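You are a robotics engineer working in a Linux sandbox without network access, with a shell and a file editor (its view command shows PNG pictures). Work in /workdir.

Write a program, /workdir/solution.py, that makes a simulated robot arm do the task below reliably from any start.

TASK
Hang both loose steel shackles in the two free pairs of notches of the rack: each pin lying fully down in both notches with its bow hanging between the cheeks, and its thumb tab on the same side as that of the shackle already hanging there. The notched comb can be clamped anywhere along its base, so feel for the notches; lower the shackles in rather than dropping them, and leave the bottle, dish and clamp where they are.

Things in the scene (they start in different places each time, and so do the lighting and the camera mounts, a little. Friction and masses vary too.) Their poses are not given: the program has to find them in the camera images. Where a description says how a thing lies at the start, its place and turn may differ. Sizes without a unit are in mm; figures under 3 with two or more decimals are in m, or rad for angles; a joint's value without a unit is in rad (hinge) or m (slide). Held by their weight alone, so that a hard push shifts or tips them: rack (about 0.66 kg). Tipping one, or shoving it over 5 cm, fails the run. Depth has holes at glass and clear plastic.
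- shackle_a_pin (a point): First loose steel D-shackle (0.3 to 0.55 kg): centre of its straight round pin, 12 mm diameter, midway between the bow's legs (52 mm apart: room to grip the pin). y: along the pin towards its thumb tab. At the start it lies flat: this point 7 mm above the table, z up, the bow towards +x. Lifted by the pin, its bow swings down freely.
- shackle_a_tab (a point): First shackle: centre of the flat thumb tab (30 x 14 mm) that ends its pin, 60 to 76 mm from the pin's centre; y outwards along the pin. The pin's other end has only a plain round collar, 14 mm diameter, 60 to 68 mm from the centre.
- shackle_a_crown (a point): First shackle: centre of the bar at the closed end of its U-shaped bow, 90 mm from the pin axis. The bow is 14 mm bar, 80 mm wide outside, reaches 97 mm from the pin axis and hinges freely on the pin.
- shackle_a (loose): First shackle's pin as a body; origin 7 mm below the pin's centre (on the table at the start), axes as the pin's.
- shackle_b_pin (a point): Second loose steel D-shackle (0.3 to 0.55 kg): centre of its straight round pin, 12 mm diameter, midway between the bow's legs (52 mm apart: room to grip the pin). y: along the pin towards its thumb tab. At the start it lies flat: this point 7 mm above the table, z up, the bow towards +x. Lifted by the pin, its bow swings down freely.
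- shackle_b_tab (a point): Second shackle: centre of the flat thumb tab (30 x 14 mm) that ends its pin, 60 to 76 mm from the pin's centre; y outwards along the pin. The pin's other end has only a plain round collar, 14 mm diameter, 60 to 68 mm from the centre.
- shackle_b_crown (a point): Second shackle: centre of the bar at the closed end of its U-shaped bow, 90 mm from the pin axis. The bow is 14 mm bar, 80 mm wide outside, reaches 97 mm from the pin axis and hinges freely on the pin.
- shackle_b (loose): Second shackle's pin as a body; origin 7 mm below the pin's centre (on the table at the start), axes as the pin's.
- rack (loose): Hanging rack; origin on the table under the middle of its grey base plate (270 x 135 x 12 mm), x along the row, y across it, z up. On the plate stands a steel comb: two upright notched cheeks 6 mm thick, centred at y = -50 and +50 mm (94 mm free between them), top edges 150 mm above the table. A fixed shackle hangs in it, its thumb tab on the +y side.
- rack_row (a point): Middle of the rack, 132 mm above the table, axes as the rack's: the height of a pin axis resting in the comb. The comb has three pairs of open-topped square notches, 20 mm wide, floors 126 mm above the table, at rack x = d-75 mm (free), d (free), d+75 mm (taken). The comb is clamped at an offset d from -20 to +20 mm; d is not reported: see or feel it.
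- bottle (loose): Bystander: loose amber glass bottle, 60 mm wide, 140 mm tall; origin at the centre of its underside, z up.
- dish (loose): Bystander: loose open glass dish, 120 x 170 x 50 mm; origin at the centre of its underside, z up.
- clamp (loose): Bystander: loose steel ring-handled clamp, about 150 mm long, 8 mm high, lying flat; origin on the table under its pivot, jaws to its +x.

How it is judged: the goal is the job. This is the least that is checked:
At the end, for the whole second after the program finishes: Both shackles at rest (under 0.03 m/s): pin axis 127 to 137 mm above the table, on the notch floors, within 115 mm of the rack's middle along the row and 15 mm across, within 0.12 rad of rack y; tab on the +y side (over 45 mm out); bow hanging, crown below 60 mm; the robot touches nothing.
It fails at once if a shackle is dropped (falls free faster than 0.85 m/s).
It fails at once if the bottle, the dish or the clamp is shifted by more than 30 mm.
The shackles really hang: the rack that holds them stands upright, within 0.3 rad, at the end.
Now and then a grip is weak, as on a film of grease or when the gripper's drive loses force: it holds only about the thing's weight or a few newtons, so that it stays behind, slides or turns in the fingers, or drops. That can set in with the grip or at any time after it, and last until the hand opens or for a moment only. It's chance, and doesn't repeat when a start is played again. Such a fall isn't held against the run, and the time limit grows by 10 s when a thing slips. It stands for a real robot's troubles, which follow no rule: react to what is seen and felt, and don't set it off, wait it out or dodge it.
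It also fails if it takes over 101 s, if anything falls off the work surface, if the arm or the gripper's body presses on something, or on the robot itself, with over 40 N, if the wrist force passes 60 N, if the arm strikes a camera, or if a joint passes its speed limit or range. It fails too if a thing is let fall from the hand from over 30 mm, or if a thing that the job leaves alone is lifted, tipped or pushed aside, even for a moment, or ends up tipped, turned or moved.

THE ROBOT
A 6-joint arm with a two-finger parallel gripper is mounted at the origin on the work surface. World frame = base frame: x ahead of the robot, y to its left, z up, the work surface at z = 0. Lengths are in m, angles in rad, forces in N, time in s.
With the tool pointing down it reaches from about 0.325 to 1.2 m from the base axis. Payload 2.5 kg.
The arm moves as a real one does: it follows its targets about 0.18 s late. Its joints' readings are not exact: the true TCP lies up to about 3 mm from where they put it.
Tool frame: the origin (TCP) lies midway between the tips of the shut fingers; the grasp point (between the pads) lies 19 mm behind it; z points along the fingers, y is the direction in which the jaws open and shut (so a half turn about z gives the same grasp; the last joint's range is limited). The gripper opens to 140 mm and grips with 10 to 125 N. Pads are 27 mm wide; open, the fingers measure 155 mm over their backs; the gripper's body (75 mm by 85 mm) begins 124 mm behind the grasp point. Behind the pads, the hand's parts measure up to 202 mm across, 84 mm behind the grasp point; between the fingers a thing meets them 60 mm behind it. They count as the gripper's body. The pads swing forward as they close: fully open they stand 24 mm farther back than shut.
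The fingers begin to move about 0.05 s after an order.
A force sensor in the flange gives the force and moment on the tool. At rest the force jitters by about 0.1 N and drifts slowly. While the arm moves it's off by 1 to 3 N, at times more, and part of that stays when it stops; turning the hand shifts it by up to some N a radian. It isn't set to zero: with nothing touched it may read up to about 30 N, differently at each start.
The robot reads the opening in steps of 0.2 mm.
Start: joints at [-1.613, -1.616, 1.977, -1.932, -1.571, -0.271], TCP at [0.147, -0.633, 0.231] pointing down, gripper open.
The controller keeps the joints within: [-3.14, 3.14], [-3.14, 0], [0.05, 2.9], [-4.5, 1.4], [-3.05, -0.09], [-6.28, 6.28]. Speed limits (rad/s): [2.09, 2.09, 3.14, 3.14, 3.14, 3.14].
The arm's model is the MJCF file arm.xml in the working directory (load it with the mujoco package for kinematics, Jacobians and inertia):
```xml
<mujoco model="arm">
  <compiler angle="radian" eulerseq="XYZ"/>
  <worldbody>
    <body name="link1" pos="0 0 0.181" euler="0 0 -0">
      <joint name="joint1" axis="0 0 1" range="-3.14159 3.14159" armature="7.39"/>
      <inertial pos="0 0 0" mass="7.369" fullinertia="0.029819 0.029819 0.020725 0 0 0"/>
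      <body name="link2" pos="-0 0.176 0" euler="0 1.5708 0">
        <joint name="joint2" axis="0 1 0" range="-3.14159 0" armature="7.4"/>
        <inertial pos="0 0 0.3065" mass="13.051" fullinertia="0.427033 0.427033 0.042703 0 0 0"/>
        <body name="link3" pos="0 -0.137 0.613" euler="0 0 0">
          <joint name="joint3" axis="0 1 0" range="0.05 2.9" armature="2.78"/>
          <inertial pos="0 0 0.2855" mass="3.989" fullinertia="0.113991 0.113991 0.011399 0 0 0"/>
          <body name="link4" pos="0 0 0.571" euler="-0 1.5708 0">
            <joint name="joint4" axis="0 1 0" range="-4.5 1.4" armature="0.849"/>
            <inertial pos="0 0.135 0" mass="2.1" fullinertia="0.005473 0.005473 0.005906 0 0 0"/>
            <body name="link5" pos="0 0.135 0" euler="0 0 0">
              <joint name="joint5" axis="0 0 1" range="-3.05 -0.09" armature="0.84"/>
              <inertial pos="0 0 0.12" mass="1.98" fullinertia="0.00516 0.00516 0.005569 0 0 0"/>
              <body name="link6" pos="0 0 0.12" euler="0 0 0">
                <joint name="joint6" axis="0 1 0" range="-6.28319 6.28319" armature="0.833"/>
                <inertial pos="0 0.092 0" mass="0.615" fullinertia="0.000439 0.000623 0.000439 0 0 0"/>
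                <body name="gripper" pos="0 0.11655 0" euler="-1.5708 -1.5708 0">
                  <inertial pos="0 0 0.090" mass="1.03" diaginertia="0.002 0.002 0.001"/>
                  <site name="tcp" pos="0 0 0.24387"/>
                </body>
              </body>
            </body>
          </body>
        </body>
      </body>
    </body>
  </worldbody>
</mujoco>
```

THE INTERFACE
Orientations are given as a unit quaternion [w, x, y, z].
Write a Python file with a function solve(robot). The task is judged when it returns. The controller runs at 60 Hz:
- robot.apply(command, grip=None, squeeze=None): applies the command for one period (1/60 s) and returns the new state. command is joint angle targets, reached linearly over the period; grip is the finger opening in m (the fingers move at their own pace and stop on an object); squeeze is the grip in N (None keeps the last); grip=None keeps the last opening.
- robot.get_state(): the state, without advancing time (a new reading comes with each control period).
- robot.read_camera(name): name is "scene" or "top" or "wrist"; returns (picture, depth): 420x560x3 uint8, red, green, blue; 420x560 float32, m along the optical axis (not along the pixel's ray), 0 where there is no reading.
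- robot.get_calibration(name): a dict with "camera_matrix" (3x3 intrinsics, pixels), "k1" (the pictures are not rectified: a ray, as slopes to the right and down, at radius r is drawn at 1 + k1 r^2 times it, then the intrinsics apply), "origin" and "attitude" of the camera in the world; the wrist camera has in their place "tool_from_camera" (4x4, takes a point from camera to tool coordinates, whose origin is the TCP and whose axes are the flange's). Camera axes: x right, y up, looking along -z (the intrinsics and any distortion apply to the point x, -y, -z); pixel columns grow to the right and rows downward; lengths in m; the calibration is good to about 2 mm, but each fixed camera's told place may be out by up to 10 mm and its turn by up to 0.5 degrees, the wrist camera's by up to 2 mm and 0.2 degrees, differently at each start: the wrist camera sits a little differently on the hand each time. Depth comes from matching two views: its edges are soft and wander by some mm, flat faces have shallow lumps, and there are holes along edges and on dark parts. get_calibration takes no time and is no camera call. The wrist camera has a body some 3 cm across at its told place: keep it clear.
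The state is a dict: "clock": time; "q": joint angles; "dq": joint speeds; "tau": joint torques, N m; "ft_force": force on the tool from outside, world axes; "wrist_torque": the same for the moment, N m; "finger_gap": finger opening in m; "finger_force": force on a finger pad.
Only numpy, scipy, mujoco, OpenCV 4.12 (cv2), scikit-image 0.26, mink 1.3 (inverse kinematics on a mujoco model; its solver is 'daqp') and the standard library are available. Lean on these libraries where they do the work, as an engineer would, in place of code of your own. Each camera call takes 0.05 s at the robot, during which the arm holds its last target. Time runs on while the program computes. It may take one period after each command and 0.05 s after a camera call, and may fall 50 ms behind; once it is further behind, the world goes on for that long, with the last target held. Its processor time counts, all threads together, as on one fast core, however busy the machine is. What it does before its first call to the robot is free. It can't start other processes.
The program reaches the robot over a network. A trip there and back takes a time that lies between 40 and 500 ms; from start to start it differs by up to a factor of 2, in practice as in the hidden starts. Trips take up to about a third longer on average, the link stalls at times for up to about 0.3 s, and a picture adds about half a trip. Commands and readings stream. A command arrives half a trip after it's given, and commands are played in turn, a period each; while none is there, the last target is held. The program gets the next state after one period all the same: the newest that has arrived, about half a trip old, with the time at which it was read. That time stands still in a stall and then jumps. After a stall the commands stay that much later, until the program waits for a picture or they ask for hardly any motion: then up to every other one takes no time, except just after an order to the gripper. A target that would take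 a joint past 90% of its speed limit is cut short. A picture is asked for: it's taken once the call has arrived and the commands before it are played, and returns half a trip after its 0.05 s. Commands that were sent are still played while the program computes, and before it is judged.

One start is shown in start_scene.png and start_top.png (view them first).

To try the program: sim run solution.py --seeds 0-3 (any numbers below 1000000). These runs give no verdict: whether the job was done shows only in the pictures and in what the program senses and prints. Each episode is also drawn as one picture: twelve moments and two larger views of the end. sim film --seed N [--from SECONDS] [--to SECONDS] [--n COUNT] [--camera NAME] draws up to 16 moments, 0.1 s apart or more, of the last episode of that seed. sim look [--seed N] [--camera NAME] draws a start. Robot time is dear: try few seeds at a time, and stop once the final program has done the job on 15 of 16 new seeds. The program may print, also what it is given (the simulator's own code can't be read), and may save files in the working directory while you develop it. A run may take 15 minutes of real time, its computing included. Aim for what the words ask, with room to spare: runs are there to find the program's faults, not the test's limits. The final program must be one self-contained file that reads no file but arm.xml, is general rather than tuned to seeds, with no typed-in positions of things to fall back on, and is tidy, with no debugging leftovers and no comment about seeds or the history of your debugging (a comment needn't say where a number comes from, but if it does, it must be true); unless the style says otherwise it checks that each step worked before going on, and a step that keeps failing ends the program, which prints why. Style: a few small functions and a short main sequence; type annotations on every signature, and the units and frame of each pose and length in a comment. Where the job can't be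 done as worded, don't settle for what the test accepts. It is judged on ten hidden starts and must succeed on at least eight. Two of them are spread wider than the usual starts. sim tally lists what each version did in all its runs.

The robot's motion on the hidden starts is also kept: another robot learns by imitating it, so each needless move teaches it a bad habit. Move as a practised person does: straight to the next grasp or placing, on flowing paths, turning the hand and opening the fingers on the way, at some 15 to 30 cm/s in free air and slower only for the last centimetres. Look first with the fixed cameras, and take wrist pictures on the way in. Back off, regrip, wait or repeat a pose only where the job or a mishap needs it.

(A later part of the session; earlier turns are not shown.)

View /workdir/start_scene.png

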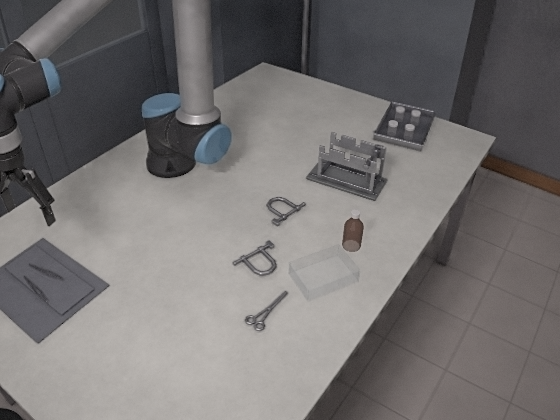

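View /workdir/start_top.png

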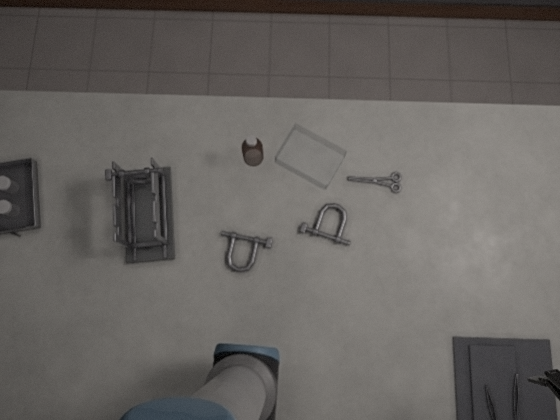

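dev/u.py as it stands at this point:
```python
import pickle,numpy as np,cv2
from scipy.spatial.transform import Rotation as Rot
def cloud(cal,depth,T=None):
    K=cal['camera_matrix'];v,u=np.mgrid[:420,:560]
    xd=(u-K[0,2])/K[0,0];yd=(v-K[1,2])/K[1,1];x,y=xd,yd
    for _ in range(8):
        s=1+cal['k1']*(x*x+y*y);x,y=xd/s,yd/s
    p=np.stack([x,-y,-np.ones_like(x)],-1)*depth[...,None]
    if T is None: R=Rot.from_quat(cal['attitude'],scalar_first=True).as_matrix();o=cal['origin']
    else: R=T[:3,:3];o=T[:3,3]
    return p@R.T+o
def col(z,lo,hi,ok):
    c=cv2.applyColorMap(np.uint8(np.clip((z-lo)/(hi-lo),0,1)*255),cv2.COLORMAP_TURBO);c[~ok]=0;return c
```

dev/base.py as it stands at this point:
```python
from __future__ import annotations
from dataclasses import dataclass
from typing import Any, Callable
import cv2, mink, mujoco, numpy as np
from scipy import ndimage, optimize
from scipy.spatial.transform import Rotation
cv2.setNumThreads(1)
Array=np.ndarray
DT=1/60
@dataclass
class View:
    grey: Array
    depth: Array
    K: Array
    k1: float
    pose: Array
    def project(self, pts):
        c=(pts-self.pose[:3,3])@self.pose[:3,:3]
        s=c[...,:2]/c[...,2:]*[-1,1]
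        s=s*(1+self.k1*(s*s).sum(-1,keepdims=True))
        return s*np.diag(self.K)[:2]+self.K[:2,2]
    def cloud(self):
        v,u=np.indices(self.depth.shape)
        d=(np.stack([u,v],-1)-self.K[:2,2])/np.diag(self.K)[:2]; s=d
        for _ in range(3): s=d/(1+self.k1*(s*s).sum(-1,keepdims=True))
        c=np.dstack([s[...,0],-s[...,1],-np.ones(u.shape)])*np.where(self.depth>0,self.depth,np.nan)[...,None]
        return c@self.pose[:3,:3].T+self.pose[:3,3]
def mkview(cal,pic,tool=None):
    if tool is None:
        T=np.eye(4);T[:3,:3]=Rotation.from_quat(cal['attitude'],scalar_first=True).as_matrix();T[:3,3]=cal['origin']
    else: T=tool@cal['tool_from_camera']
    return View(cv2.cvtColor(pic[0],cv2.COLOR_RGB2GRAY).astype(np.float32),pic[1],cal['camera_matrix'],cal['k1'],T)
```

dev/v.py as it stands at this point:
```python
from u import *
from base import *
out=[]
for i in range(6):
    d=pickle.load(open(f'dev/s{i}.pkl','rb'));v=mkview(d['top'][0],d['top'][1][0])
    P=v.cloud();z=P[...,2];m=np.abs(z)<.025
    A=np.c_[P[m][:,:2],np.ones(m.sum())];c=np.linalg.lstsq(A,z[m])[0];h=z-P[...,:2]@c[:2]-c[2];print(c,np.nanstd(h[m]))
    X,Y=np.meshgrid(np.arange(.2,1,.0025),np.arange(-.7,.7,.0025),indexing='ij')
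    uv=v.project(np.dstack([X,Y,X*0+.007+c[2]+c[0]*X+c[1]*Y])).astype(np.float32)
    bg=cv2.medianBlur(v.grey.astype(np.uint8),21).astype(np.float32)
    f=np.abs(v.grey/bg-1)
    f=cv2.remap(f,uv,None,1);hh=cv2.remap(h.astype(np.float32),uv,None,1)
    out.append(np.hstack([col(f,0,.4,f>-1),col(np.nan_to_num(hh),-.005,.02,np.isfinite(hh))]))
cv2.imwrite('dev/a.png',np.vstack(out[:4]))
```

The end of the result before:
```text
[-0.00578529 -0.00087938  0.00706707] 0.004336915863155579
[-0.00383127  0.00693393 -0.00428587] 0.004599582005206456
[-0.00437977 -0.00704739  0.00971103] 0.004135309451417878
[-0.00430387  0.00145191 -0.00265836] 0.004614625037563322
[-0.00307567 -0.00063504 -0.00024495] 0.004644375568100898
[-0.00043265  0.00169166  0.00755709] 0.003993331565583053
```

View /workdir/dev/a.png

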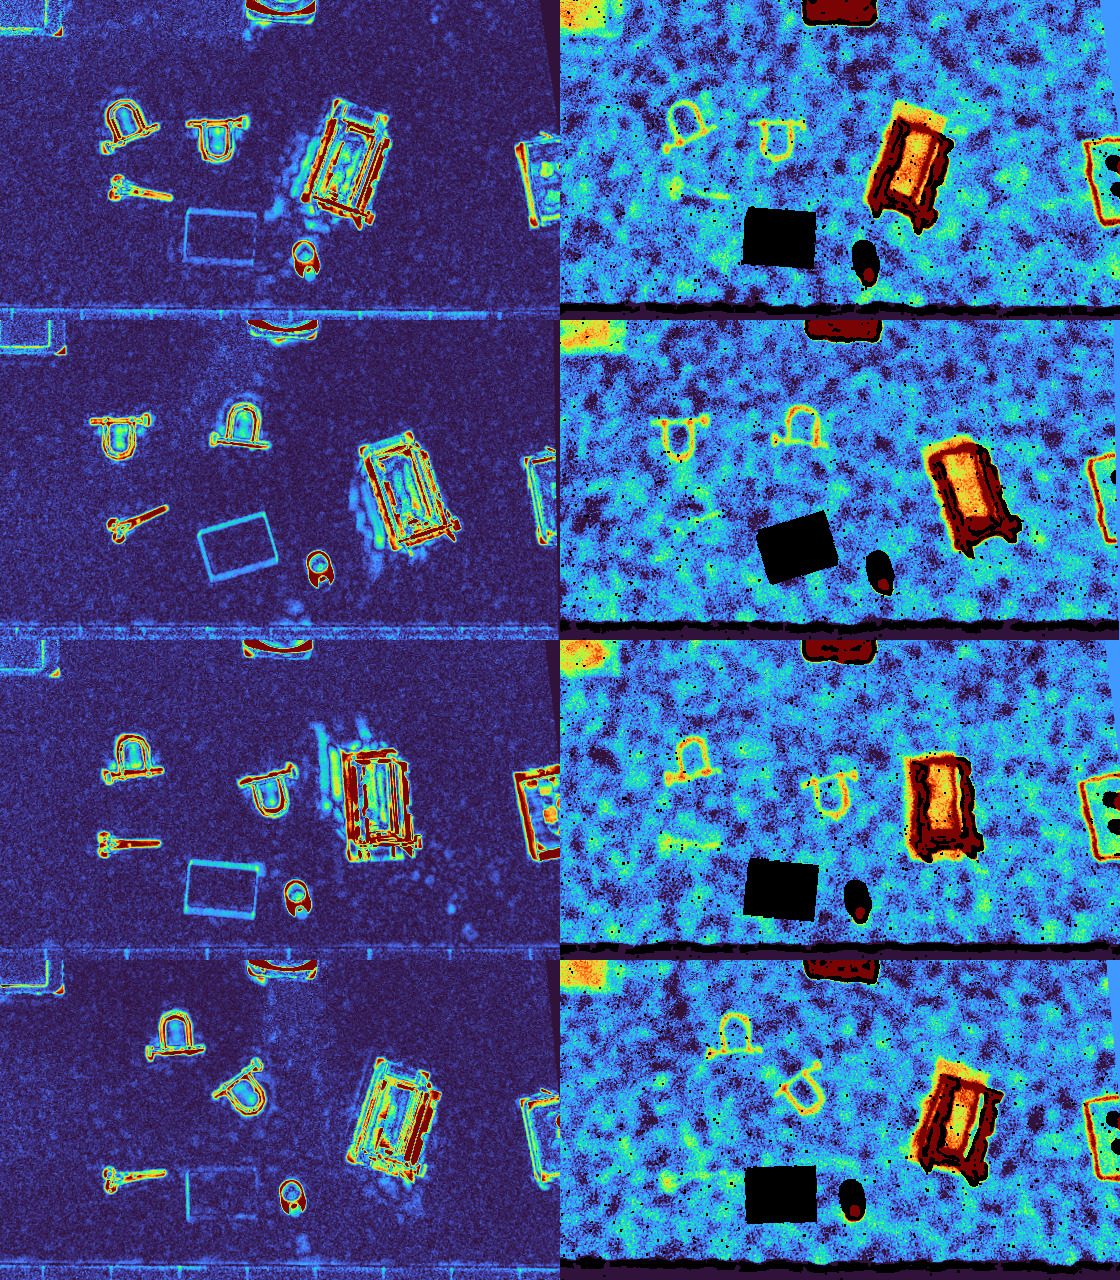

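```bash
cd /workdir; cat >> dev/base.py <<'E'

def rot2(a): return np.array([[np.cos(a),-np.sin(a)],[np.sin(a),np.cos(a)]])
def wrap(a): return (a+np.pi)%(2*np.pi)-np.pi
def box(x,y,hx,hy): return np.maximum(np.abs(x)-hx,np.abs(y)-hy)
def shackle_sdf(x,y,tab=1):
    bow=np.where(x>.057,np.abs(np.hypot(x-.057,y)-.033),np.hypot(np.abs(y)-.033,np.minimum(x,0)))-.007
    d=np.minimum(bow,box(x,y,.006,.068))
    return np.minimum(d,box(x,y-tab*.068,.015,.008)) if tab else d
def comb_sdf(x,y):
    return np.minimum.reduce([box(x,np.abs(y)-.05,.11,.005),box(x-.075,y,.006,.068),box(x-.075,y-.068,.015,.008)])
CELL=.004;LO=np.array([.1,-.75])
GRID=np.dstack(np.meshgrid(np.arange(.1,1.1,CELL),np.arange(-.75,.8,CELL),indexing='ij'))
def match(img,sdf,centre,radius,n=1):
    r=np.arange(-round(radius/CELL),round(radius/CELL)+1)*CELL
    g=np.dstack(np.meshgrid(r,r,indexing='ij'));yaws=np.radians(np.arange(0,360,7.5));k=len(r)//2
    S=[]
    for a in yaws:
        l=g@rot2(a)+centre
        S.append(cv2.matchTemplate(img,np.clip(.5-sdf(l[...,0],l[...,1])/.008,0,1).astype(np.float32),cv2.TM_CCOEFF_NORMED))
    S=np.array(S);best=S.max(0);out=[]
    for _ in range(n):
        i,j=np.unravel_index(best.argmax(),best.shape);a=yaws[S[:,i,j].argmax()]
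        out.append((np.r_[GRID[i+k,j+k]-rot2(a)@centre,wrap(a)],best[i,j]))
        cv2.circle(best,(int(j),int(i)),18,-1,-1)
    return out
def coarse(v):
    P=v.cloud();z=P[...,2];m=np.abs(z)<.025
    A=np.c_[P[m][:,:2],np.ones(m.sum())];c=np.linalg.lstsq(A[::9],z[m][::9])[0];h=z-P[...,:2]@c[:2]-c[2]
    uv=v.project(np.dstack([GRID,.007+c[2]+GRID@c[:2]])).astype(np.float32)
    bg=cv2.medianBlur(v.grey.astype(np.uint8),41).astype(np.float32)
    f=np.clip(np.abs(v.grey/(bg+1)-1)/.25,0,1)+np.clip(np.nan_to_num(h)/.012,0,1)
    f=cv2.remap(cv2.GaussianBlur(f.astype(np.float32),(0,0),.8),uv,None,1,borderMode=cv2.BORDER_REFLECT)
    sh=match(f,lambda x,y:shackle_sdf(x,y,1),np.array([.035,0]),.09,3)
    top=P[(h>.11)&(h<.17)]
    occ=np.histogram2d(top[:,0],top[:,1],[np.r_[GRID[:,0,0],9]-CELL/2,np.r_[GRID[0,:,1],9]-CELL/2])[0]
    occ=cv2.GaussianBlur(np.minimum(occ,1).astype(np.float32),(0,0),1)
    return sh,match(occ,comb_sdf,np.zeros(2),.14,2)
E
cat > dev/v.py <<'E'
from u import *
from base import *
import time
np.set_printoptions(precision=3,suppress=True)
for i in range(10):
    d=pickle.load(open(f'dev/s{i}.pkl','rb'));v=mkview(d['top'][0],d['top'][1][0])
    t=time.time();s,r=coarse(v);print(i,round(time.time()-t,2),*[f'{p} {c:.2f}' for p,c in s+r])
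m=mujoco.MjModel.from_xml_path('arm.xml');c=mink.Configuration(m);c.update(d['state']['q']);print(c.get_transform_frame_to_world('tcp','site').as_matrix())
E
python dev/v.py
```

```text
0 0.19 [ 0.54  -0.373 -2.749] 0.84 [ 0.505 -0.162  0.   ] 0.84 [0.729 0.64  1.833] 0.51 [0.736 0.39  2.749] 1.00 [ 0.396 -0.242  2.356] 0.96
1 0.17 [ 0.453 -0.406  0.   ] 0.86 [ 0.507 -0.099  3.011] 0.84 [0.716 0.647 1.571] 0.52 [ 0.296  0.246 -2.225] 1.00 [ 0.368 -0.518  2.88 ] 1.00
2 0.16 [ 0.535 -0.365 -3.011] 0.84 [ 0.546 -0.035  0.262] 0.81 [ 0.881 -0.137 -0.131] 0.49 [0.26  0.378 0.393] 1.00 [0.304 0.314 0.785] 1.00
3 0.18 [ 0.427 -0.257 -3.011] 0.89 [ 0.5   -0.115  0.654] 0.88 [0.549 0.657 0.131] 0.52 [0.336 0.414 0.393] 1.00 [ 0.396 -0.234 -0.654] 1.00
4 0.16 [ 0.535 -0.205 -0.785] 0.89 [ 0.522 -0.411  2.88 ] 0.87 [0.716 0.631 1.571] 0.53 [ 0.364 -0.53  -3.011] 1.00 [ 0.38  -0.238  0.262] 1.00
5 0.17 [ 0.523 -0.063  3.011] 0.84 [ 0.537 -0.257 -0.131] 0.82 [ 0.752 -0.147  2.749] 0.50 [0.312 0.13  1.178] 1.00 [0.312 0.206 1.047] 1.00
6 0.18 [ 0.42  -0.395  0.393] 0.86 [0.594 0.017 2.88 ] 0.84 [ 0.674 -0.369 -0.262] 0.49 [0.308 0.246 0.524] 1.00 [0.332 0.442 0.916] 1.00
7 0.19 [ 0.462 -0.355  2.88 ] 0.84 [ 0.456 -0.105 -0.393] 0.82 [ 0.664 -0.401 -0.654] 0.50 [0.308 0.278 0.393] 1.00 [0.356 0.222 0.524] 1.00
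8 0.18 [ 0.61  -0.132  2.094] 0.85 [ 0.468 -0.309 -0.654] 0.85 [ 0.915 -0.571  3.011] 0.51 [ 0.896  0.538 -2.618] 0.99 [ 0.372  0.546 -0.131] 0.98
9 0.18 [ 0.493 -0.406  0.   ] 0.86 [ 0.527 -0.03  -3.142] 0.84 [ 0.775 -0.135  3.011] 0.53 [ 0.404 -0.242  2.618] 1.00 [0.572 0.542 2.749] 1.00
[[ 0.227 -0.974 -0.     0.147]
 [-0.974 -0.227 -0.    -0.633]
 [ 0.     0.    -1.     0.231]
 [ 0.     0.     0.     1.   ]]
```

```bash
cd /workdir; python - <<'E'
s=open('dev/base.py').read()
s=s.replace("S.append(cv2.matchTemplate(img,np.clip(.5-sdf(l[...,0],l[...,1])/.008,0,1).astype(np.float32),cv2.TM_CCOEFF_NORMED))","t=np.clip(.5-sdf(l[...,0],l[...,1])/.008,0,1).astype(np.float32);t=(t-t.mean())/t.std()/t.size\n        S.append(cv2.filter2D(img,-1,t)/sd)")
s=s.replace("    S=[]\n","    S=[];w=(len(r),)*2;sd=np.sqrt(np.maximum(cv2.blur(img*img,w)-cv2.blur(img,w)**2,.01));k=0\n")
s+='''
def tool_matrix(p):
    c,s=np.cos(p[3]),np.sin(p[3])
    return np.array([[c,s,0,p[0]],[s,-c,0,p[1]],[0,0,-1,p[2]],[0,0,0,1.]])
class Arm:
    def __init__(s,robot):
        s.cfg=mink.Configuration(mujoco.MjModel.from_xml_path('arm.xml'));s.fkc=mink.Configuration(s.cfg.model)
        s.task=mink.FrameTask('tcp','site',1.,1.)
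        s.robot=robot;s.state=robot.get_state();s.cfg.update(s.state['q']);T=s.tool();s.target=np.r_[T[:3,3],np.arctan2(T[1,0],T[0,0])];s.log=[]
    def tool(s):
        s.fkc.update(s.state['q']);return s.fkc.get_transform_frame_to_world('tcp','site').as_matrix()
    def step(s,p,grip=None,squeeze=None):
        s.task.set_target(mink.SE3.from_matrix(tool_matrix(p)))
        for _ in range(2): s.cfg.integrate_inplace(mink.solve_ik(s.cfg,[s.task],DT,'daqp',1e-9),DT)
        s.state=s.robot.apply(s.cfg.q,grip,squeeze);s.target=np.array(p);s.log.append((s.target,s.tool()[:3,3],s.state))
    def move(s,way,grip=None):
        pts=np.array([s.target]+[w for w,_ in way]);d=np.diff(pts,axis=0)
        t=np.r_[0,np.cumsum(np.maximum(np.linalg.norm(d[:,:3],axis=1)/[v for _,v in way],np.abs(d[:,3])/1.6)+1e-6)]
        ts=np.arange(-.6,t[-1]+.6,DT);k=np.hanning(33);k/=k.sum()
        for p in np.array([np.convolve(np.interp(ts,t,c),k,'valid') for c in pts.T]).T:
            s.step(p,grip);grip=None
'''
open('dev/base.py','w').write(s)
open('dev/p2.py','w').write(s+'''
import pickle,time
def solve(robot):
    a=Arm(robot);top=(robot.get_calibration('top'),robot.read_camera('top'));sh,r=coarse(mkview(*top));r=r[0][0];D=[]
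    def pic(tag,g):
        for _ in range(20): a.step(a.target)
        p=robot.read_camera('wrist');a.state=robot.get_state();D.append((tag,g,robot.get_calibration('wrist'),p,a.tool()))
    near=lambda y:a.target[3]+wrap(2*(y-a.target[3]))/2
    for s,_ in sorted(sh[:2],key=lambda s:s[0][1]):
        a.move([(np.r_[s[:2],.17,near(s[2]+np.pi/2)],.3)],.05);pic('s',s)
    a.move([(a.target+[0,0,.1,0],.3),(np.r_[r[:2],.27,near(r[2]+np.pi/2)],.3)],.012);pic('r',r)
    a.move([(a.target+np.r_[rot2(r[2])@[-.075,0],0,np.pi],.3)]);pic('r',r)
    n='dev/w_%d.pkl'%(top[0]['origin'][0]*1e6);print(n);pickle.dump((D,a.log),open(n,'wb'))
''')
E
python dev/v.py;  sim run dev/p2.py --seeds 0-2
```

```text
0 0.55 [ 0.54  -0.373 -2.749] 0.84 [ 0.505 -0.162  0.   ] 0.84 [0.729 0.64  1.833] 0.51 [ 0.608  0.158 -0.393] 0.81 [ 0.668  0.27  -1.833] 0.51
1 0.56 [ 0.453 -0.406  0.   ] 0.86 [ 0.507 -0.099  3.011] 0.84 [0.716 0.647 1.571] 0.52 [0.624 0.302 0.262] 0.80 [ 0.764  0.346 -2.88 ] 0.53
2 0.54 [ 0.535 -0.365 -3.011] 0.84 [ 0.546 -0.035  0.262] 0.81 [ 0.881 -0.137 -0.131] 0.49 [0.6  0.23 0.  ] 0.79 [ 0.748  0.25  -3.011] 0.52
3 0.51 [ 0.427 -0.257 -3.011] 0.89 [ 0.5   -0.115  0.654] 0.88 [0.549 0.657 0.131] 0.52 [ 0.596  0.27  -0.262] 0.85 [0.74 0.23 2.88] 0.48
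4 0.51 [ 0.535 -0.205 -0.785] 0.89 [ 0.522 -0.411  2.88 ] 0.87 [0.716 0.631 1.571] 0.53 [ 0.648  0.21  -0.131] 0.82 [ 0.684  0.33  -1.702] 0.48
5 0.5 [ 0.523 -0.063  3.011] 0.84 [ 0.537 -0.257 -0.131] 0.82 [ 0.752 -0.147  2.749] 0.50 [ 0.656  0.234 -0.262] 0.85 [ 0.708  0.346 -1.833] 0.49
6 0.48 [ 0.42  -0.395  0.393] 0.86 [0.594 0.017 2.88 ] 0.84 [ 0.674 -0.369 -0.262] 0.49 [ 0.576  0.218 -0.131] 0.84 [0.724 0.202 3.011] 0.52
7 0.5 [ 0.462 -0.355  2.88 ] 0.84 [ 0.456 -0.105 -0.393] 0.82 [ 0.664 -0.401 -0.654] 0.50 [0.66  0.158 0.262] 0.67 [ 0.804  0.194 -2.88 ] 0.51
8 0.49 [ 0.61  -0.132  2.094] 0.85 [ 0.468 -0.309 -0.654] 0.85 [ 0.139  0.798 -3.142] 0.55 [0.52  0.326 0.131] 0.79 [ 0.524  0.454 -1.44 ] 0.49
9 0.49 [ 0.493 -0.406  0.   ] 0.86 [ 0.527 -0.03  -3.142] 0.84 [ 0.775 -0.135  3.011] 0.53 [ 0.492  0.31  -0.131] 0.78 [ 0.54   0.426 -1.833] 0.51
[[ 0.227 -0.974 -0.     0.147]
 [-0.974 -0.227 -0.    -0.633]
 [ 0.     0.    -1.     0.231]
 [ 0.     0.     0.     1.   ]]
seed 0: ran (12.58 s, 0.52 s of it while the program computed)
  peaks (forces smoothed over 0.04 s; joint_speed as a share of its limit): {'wrist_N': 1.97, 'joint_speed': 0.5}
  printed:
    dev/w_342622.pkl
seed 1: ran (13.09 s, 0.54 s of it while the program computed)
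  peaks (forces smoothed over 0.04 s; joint_speed as a share of its limit): {'wrist_N': 1.97, 'joint_speed': 0.51}
  printed:
    dev/w_337035.pkl
seed 2: ran (13.05 s, 0.47 s of it while the program computed)
  peaks (forces smoothed over 0.04 s; joint_speed as a share of its limit): {'wrist_N': 2.39, 'joint_speed': 0.5}
  printed:
    dev/w_338360.pkl
seed 0 drawn, picture: /workdir/pics/film_13_0.png
seed 1 drawn, picture: /workdir/pics/film_13_1.png
seed 2 drawn, picture: /workdir/pics/film_13_2.png
3 run
```

```bash
cd /workdir; cat > dev/v2.py <<'E'
from u import *
from base import *
import glob
for k,nm in (((0,1),'a'),((2,3),'b')):
  rows=[]
  for f in sorted(glob.glob('dev/w_*.pkl')):
    D,_=pickle.load(open(f,'rb'));r=[]
    for i in k:
        tag,g,cal,p,T=D[i];v=mkview(cal,p,T);z=v.cloud()[...,2]
        r+=[p[0][...,::-1],col(np.nan_to_num(z),*((-.005,.02) if tag=='s' else (.08,.17)),p[1]>0)]
        print(np.nanmedian(z[abs(z)<.006]))
    rows.append(np.hstack(r))
  cv2.imwrite(f'dev/{nm}.png',np.vstack(rows))
E
python dev/v2.py
```

View /workdir/dev/a.png

View /workdir/dev/b.png

```text
-0.0011671321909855203
-0.0010386896722365813
0.0005158237615904282
0.0005118119281706801
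-0.000272330075976962
-0.0001420864149369594
-0.001256505529333929
-0.0007265800122807087
0.0011287213843351185
0.0011949391612926519
2.438254708492238e-05
0.0006623451731984087
```

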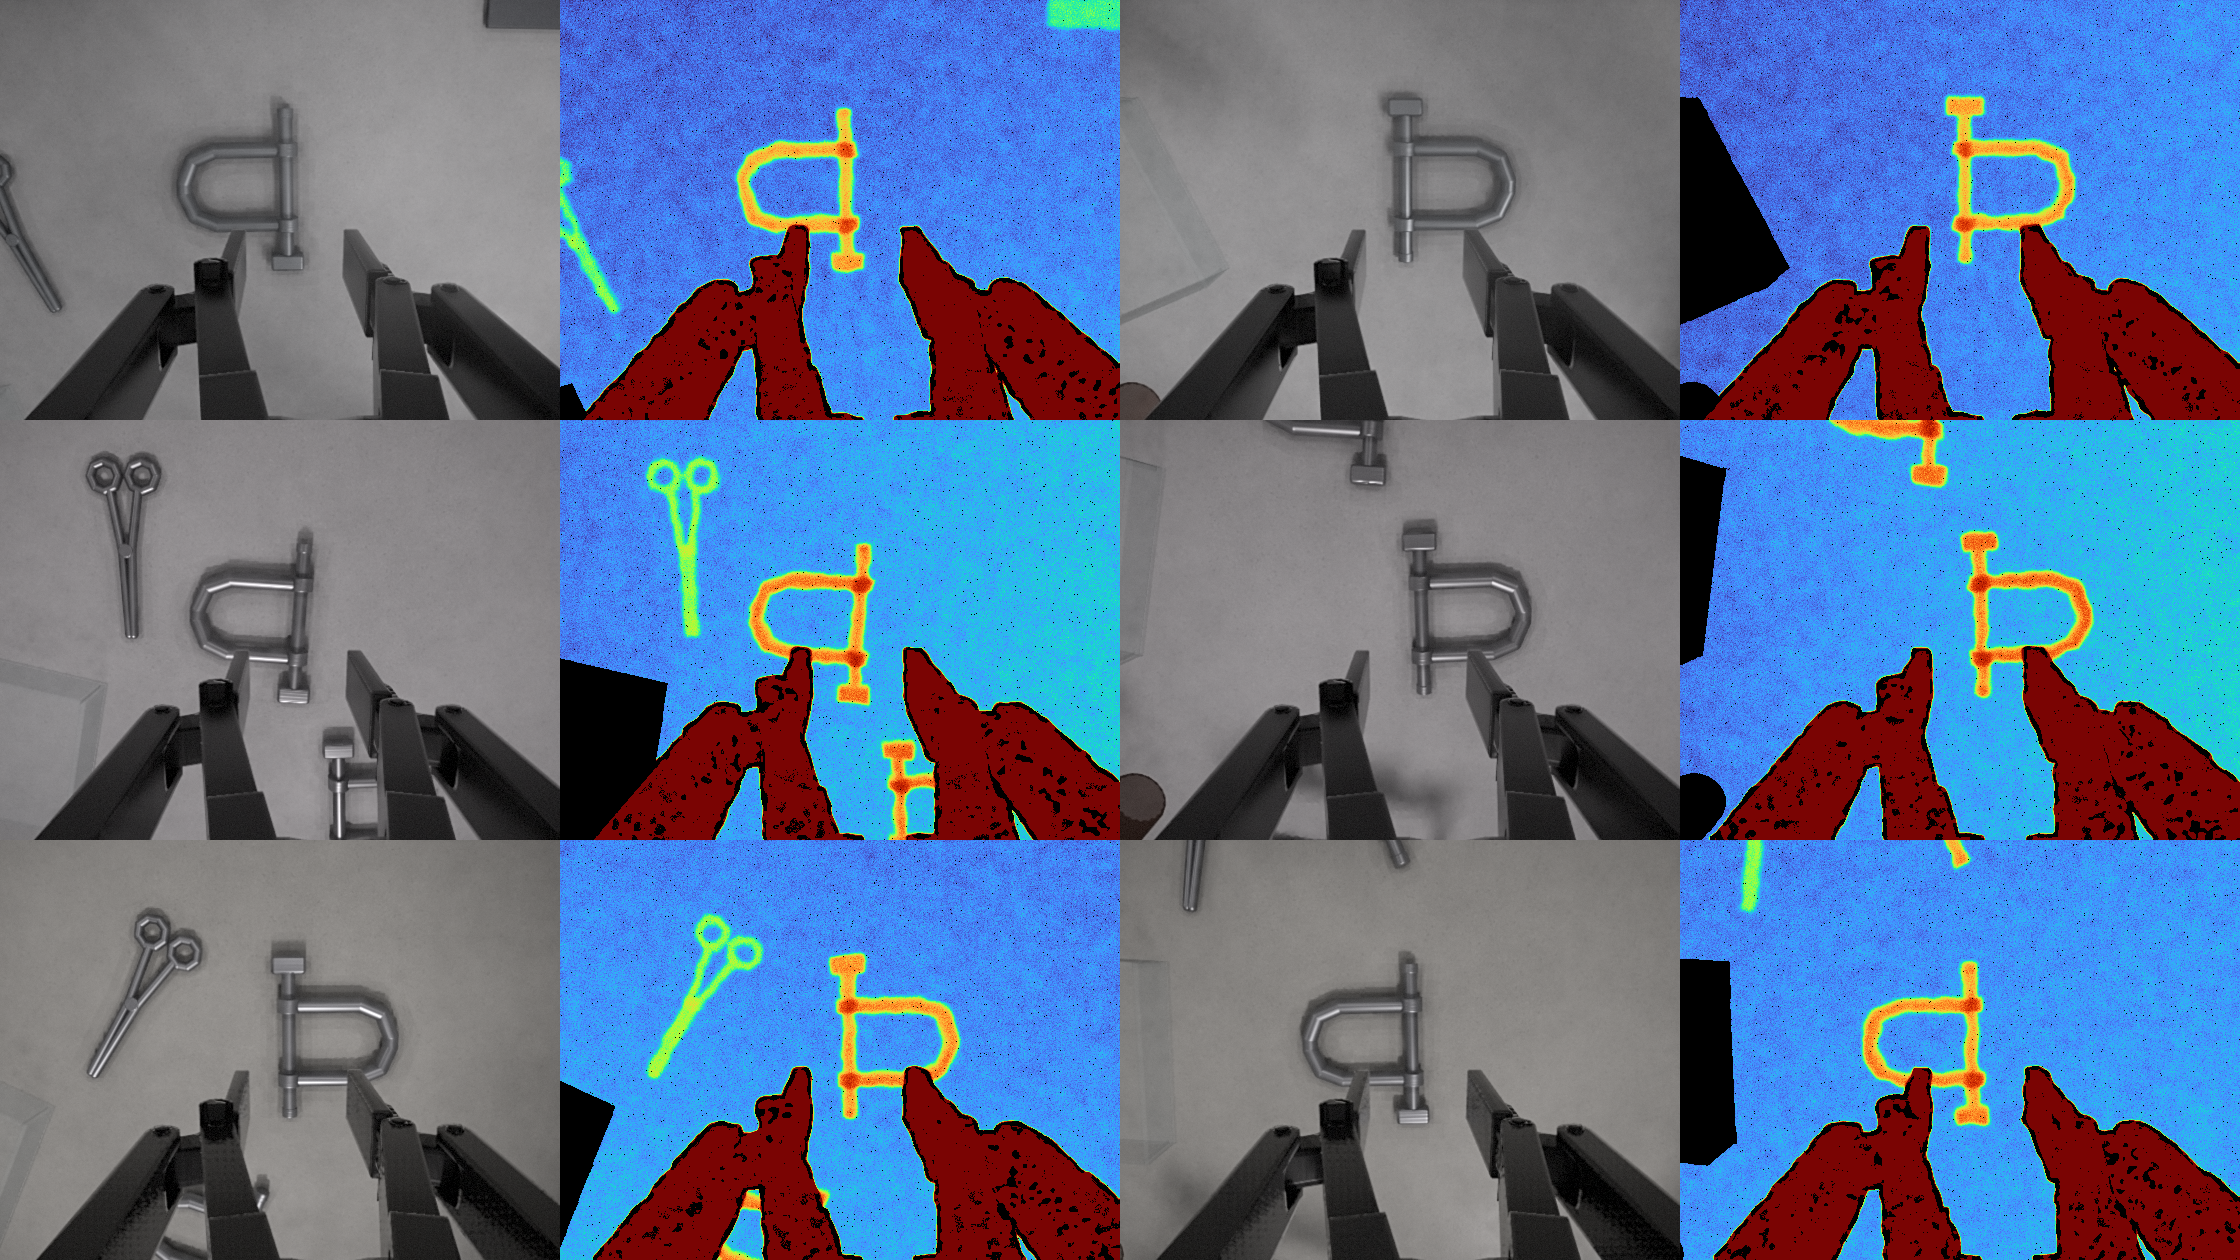

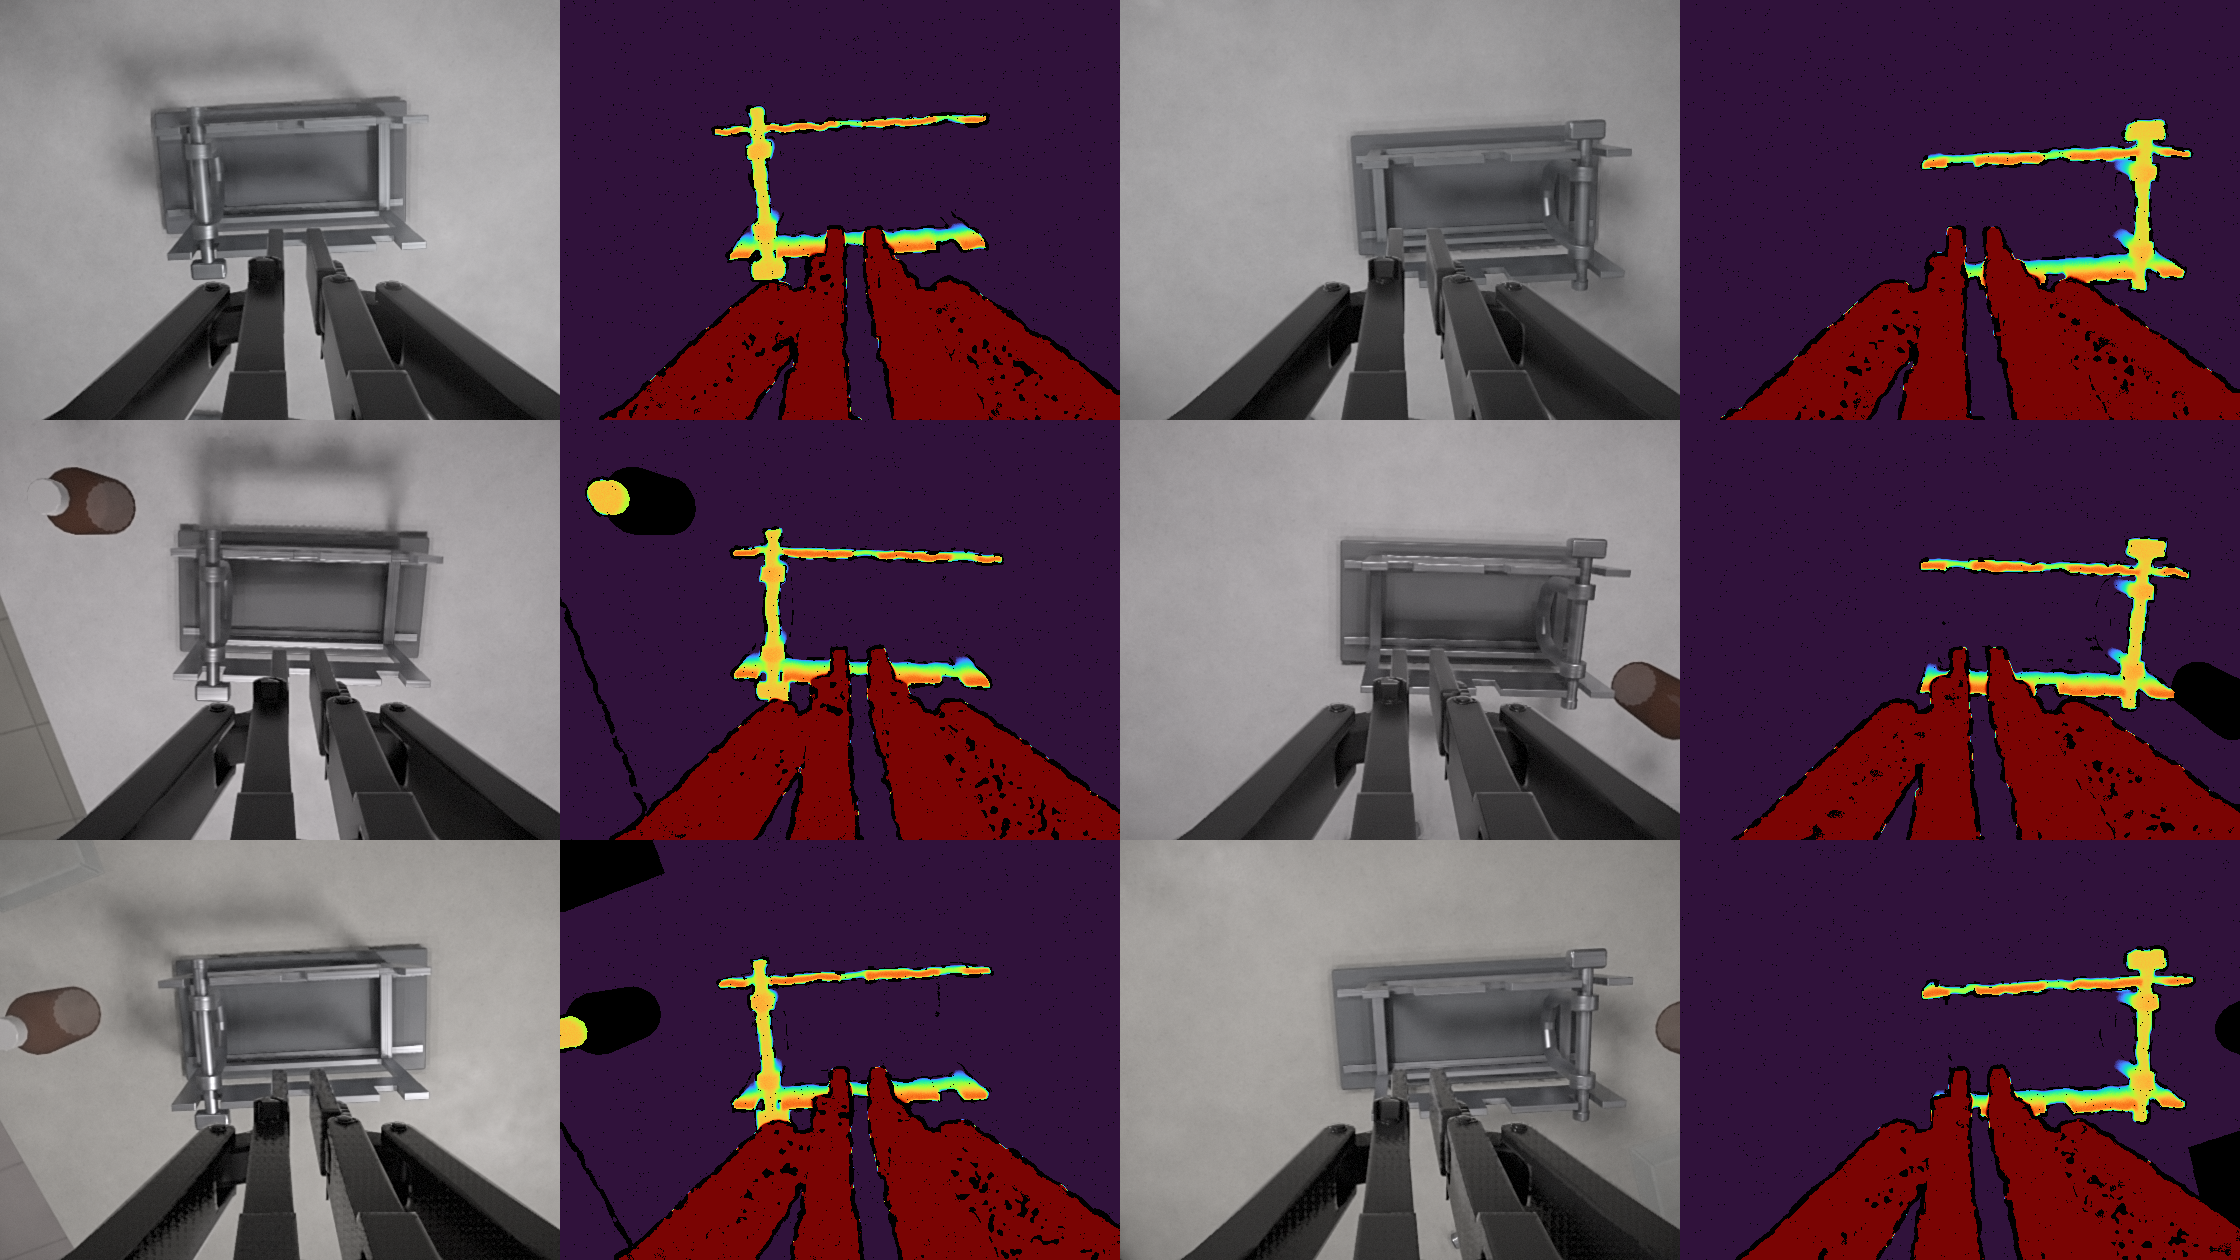

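```bash
cd /workdir; python -c "import matplotlib" ; cat > dev/v3.py <<'E'
from u import *
from base import *
import glob,time
np.set_printoptions(precision=4,suppress=True)
def box3(p,c,h):
    q=np.abs(p-c)-h
    return np.linalg.norm(np.maximum(q,0),axis=-1)+np.minimum(q.max(-1),0)
def rod(p,y,hl,r):
    return box3(np.stack([np.hypot(p[...,0],p[...,2]),p[...,1]],-1),[0,y],[r,hl])
def pin(p): return np.minimum.reduce([rod(p,0,.068,.006),rod(p,.033,.007,.01),rod(p,-.033,.007,.01),box3(p,[0,.068,0],[.015,.008,.007])])
def sh(p):
    x,y,z=p.T
    return np.minimum(pin(p),np.hypot(np.where(x>.057,np.hypot(x-.057,y)-.033,np.hypot(np.abs(y)-.033,np.minimum(x,0))),z)-.007)
def comb(p):
    q=np.c_[p[:,0],abs(p[:,1]),p[:,2]]
    n=np.minimum.reduce([box3(p[:,::2],[c,.024],[.01,.03]) for c in (-.075,0,.075)])
    return np.minimum(np.maximum(box3(q,[0,.05,-.012],[.11,.003,.03]),-n),pin(p-[.075,0,0]))
loc=lambda P,x:(P-x[:3])@Rotation.from_euler('z',x[3]).as_matrix()
def fit(P,f,x): return optimize.least_squares(lambda x:f(loc(P,x)),x,loss='soft_l1',f_scale=.0015,x_scale=[1,1,1,15]).x
im=np.zeros((1300,1900,3),np.uint8)
def draw(L,a,b,o,lo,hi):
    u=(L[:,a]*4000+o[0]).astype(int);v=(-L[:,b]*4000+o[1]).astype(int);im[v.clip(0,1299),u.clip(0,1899)]=col(L[:,2:],lo,hi,L[:,2:]>-9)[:,0]
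for f in sorted(glob.glob('dev/w_*.pkl')):
    D,log=pickle.load(open(f,'rb'))
    for tag,g,cal,p,T in D:
        P=mkview(cal,p,T).cloud().reshape(-1,3);t=time.time()
        x=np.r_[g[:2],.007 if tag=='s' else .132,g[2]];F=sh if tag=='s' else comb
        P=P[(P[:,2]>.007)&(P[:,2]<.03)] if tag=='s' else P[(P[:,2]>.112)&(P[:,2]<.16)]
        P=P[F(loc(P,x))<.025];x=fit(P,F,x);L=loc(P,x);print(tag,g,x,len(P),np.percentile(abs(F(L)),[50,90]),round(time.time()-t,2))
        if tag=='s': draw(L,0,1,(1300,400),0,.012);draw(L[abs(L[:,0])<.002],1,2,(1400,1000),0,.012)
        else: draw(L,0,1,(550,400),-.02,.02);draw(L[abs(abs(L[:,1])-.05)<.005],0,2,(550,1000),-.02,.02)
    for tg,p,s in log[100:200:8]: print(s['clock'],tg[:3],p,s['ft_force'],s['finger_gap']) if '337' in f else 0
for x in (-.11,-.085,-.065,-.01,.01,.075,.11): cv2.line(im,(int(550+x*4000),0),(int(550+x*4000),1299),(255,255,255))
cv2.imwrite('dev/a.png',im)
E
python dev/v3.py
```

View /workdir/dev/a.png

```text
s [ 0.453 -0.406  0.   ] [ 0.4564 -0.4142  0.0055  0.0197] 5724 [0.0006 0.0016] 0.12
s [ 0.5067 -0.0986  3.0107] [ 0.5096 -0.108   0.0058  3.0188] 5882 [0.0006 0.0015] 0.1
r [0.624  0.302  0.2618] [0.6251 0.2895 0.1302 0.3145] 7571 [0.0007 0.0021] 0.27
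r [0.624  0.302  0.2618] [0.6222 0.2882 0.1297 0.31  ] 8038 [0.0007 0.0021] 0.25
2.3917 [ 0.4483 -0.4095  0.1709] [ 0.3819 -0.4598  0.1844] [ 1.4282 -8.435  -2.6659] 0.049984
2.525 [ 0.4529 -0.4061  0.17  ] [ 0.4124 -0.437   0.1782] [ 0.6766 -7.4079 -2.6068] 0.049984
2.6667 [ 0.453 -0.406  0.17 ] [ 0.4373 -0.4181  0.1732] [ 1.805  -8.1141 -2.7401] 0.049984
2.8 [ 0.453 -0.406  0.17 ] [ 0.4487 -0.4093  0.1708] [ 1.0436 -8.7127 -3.3531] 0.049984
2.925 [ 0.453 -0.406  0.17 ] [ 0.4519 -0.4068  0.1702] [ 0.2375 -8.9978 -3.7452] 0.049984
3.3 [ 0.453 -0.406  0.17 ] [ 0.453 -0.406  0.17 ] [-0.0196 -9.6339 -3.7418] 0.049984
3.4417 [ 0.4531 -0.4057  0.17  ] [ 0.453 -0.406  0.17 ] [ 0.2984 -9.1193 -3.9583] 0.049984
3.5667 [ 0.4543 -0.3986  0.17  ] [ 0.453 -0.406  0.17 ] [ 0.3238 -9.2445 -4.1806] 0.049984
3.7 [ 0.4585 -0.3743  0.17  ] [ 0.4531 -0.4056  0.17  ] [ 0.3076 -9.7176 -4.2553] 0.049984
3.8417 [ 0.465 -0.337  0.17 ] [ 0.454  -0.4007  0.17  ] [  0.1608 -10.2168  -4.2902] 0.049984
3.9667 [ 0.4719 -0.2976  0.17  ] [ 0.4569 -0.3843  0.1699] [ -0.2727 -10.2779  -6.5565] 0.049984
4.1 [ 0.4788 -0.2582  0.17  ] [ 0.4626 -0.3537  0.1701] [-0.3028 -9.722  -4.3117] 0.049984
4.225 [ 0.4857 -0.2188  0.17  ] [ 0.4689 -0.3188  0.1701] [  1.0962 -10.4037  -5.0322] 0.049984
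s [ 0.5373 -0.2574 -0.1309] [ 0.5301 -0.2521  0.0071 -0.1974] 5800 [0.0006 0.0016] 0.1
s [ 0.5227 -0.0626  3.0107] [ 0.5129 -0.0587  0.0075  3.0567] 6035 [0.0006 0.0016] 0.1
r [ 0.656   0.234  -0.2618] [ 0.6441  0.232   0.1314 -0.2895] 7715 [0.0007 0.0021] 0.25
r [ 0.656   0.234  -0.2618] [ 0.6443  0.2315  0.1313 -0.2902] 7939 [0.0008 0.0022] 0.52
s [ 0.5403 -0.3726 -2.7489] [ 0.5384 -0.3668  0.0065 -2.728 ] 5863 [0.0006 0.0015] 0.09
s [ 0.505 -0.162  0.   ] [ 0.5033 -0.1573  0.0066  0.0292] 5781 [0.0006 0.0016] 0.09
r [ 0.608   0.158  -0.3927] [ 0.6022  0.1566  0.1311 -0.3413] 7451 [0.0007 0.0021] 0.27
r [ 0.608   0.158  -0.3927] [ 0.6017  0.1562  0.1304 -0.3469] 8079 [0.0008 0.0022] 0.29
Traceback (most recent call last):
  File "<string>", line 1, in <module>
    import matplotlib
ModuleNotFoundError: No module named 'matplotlib'
```

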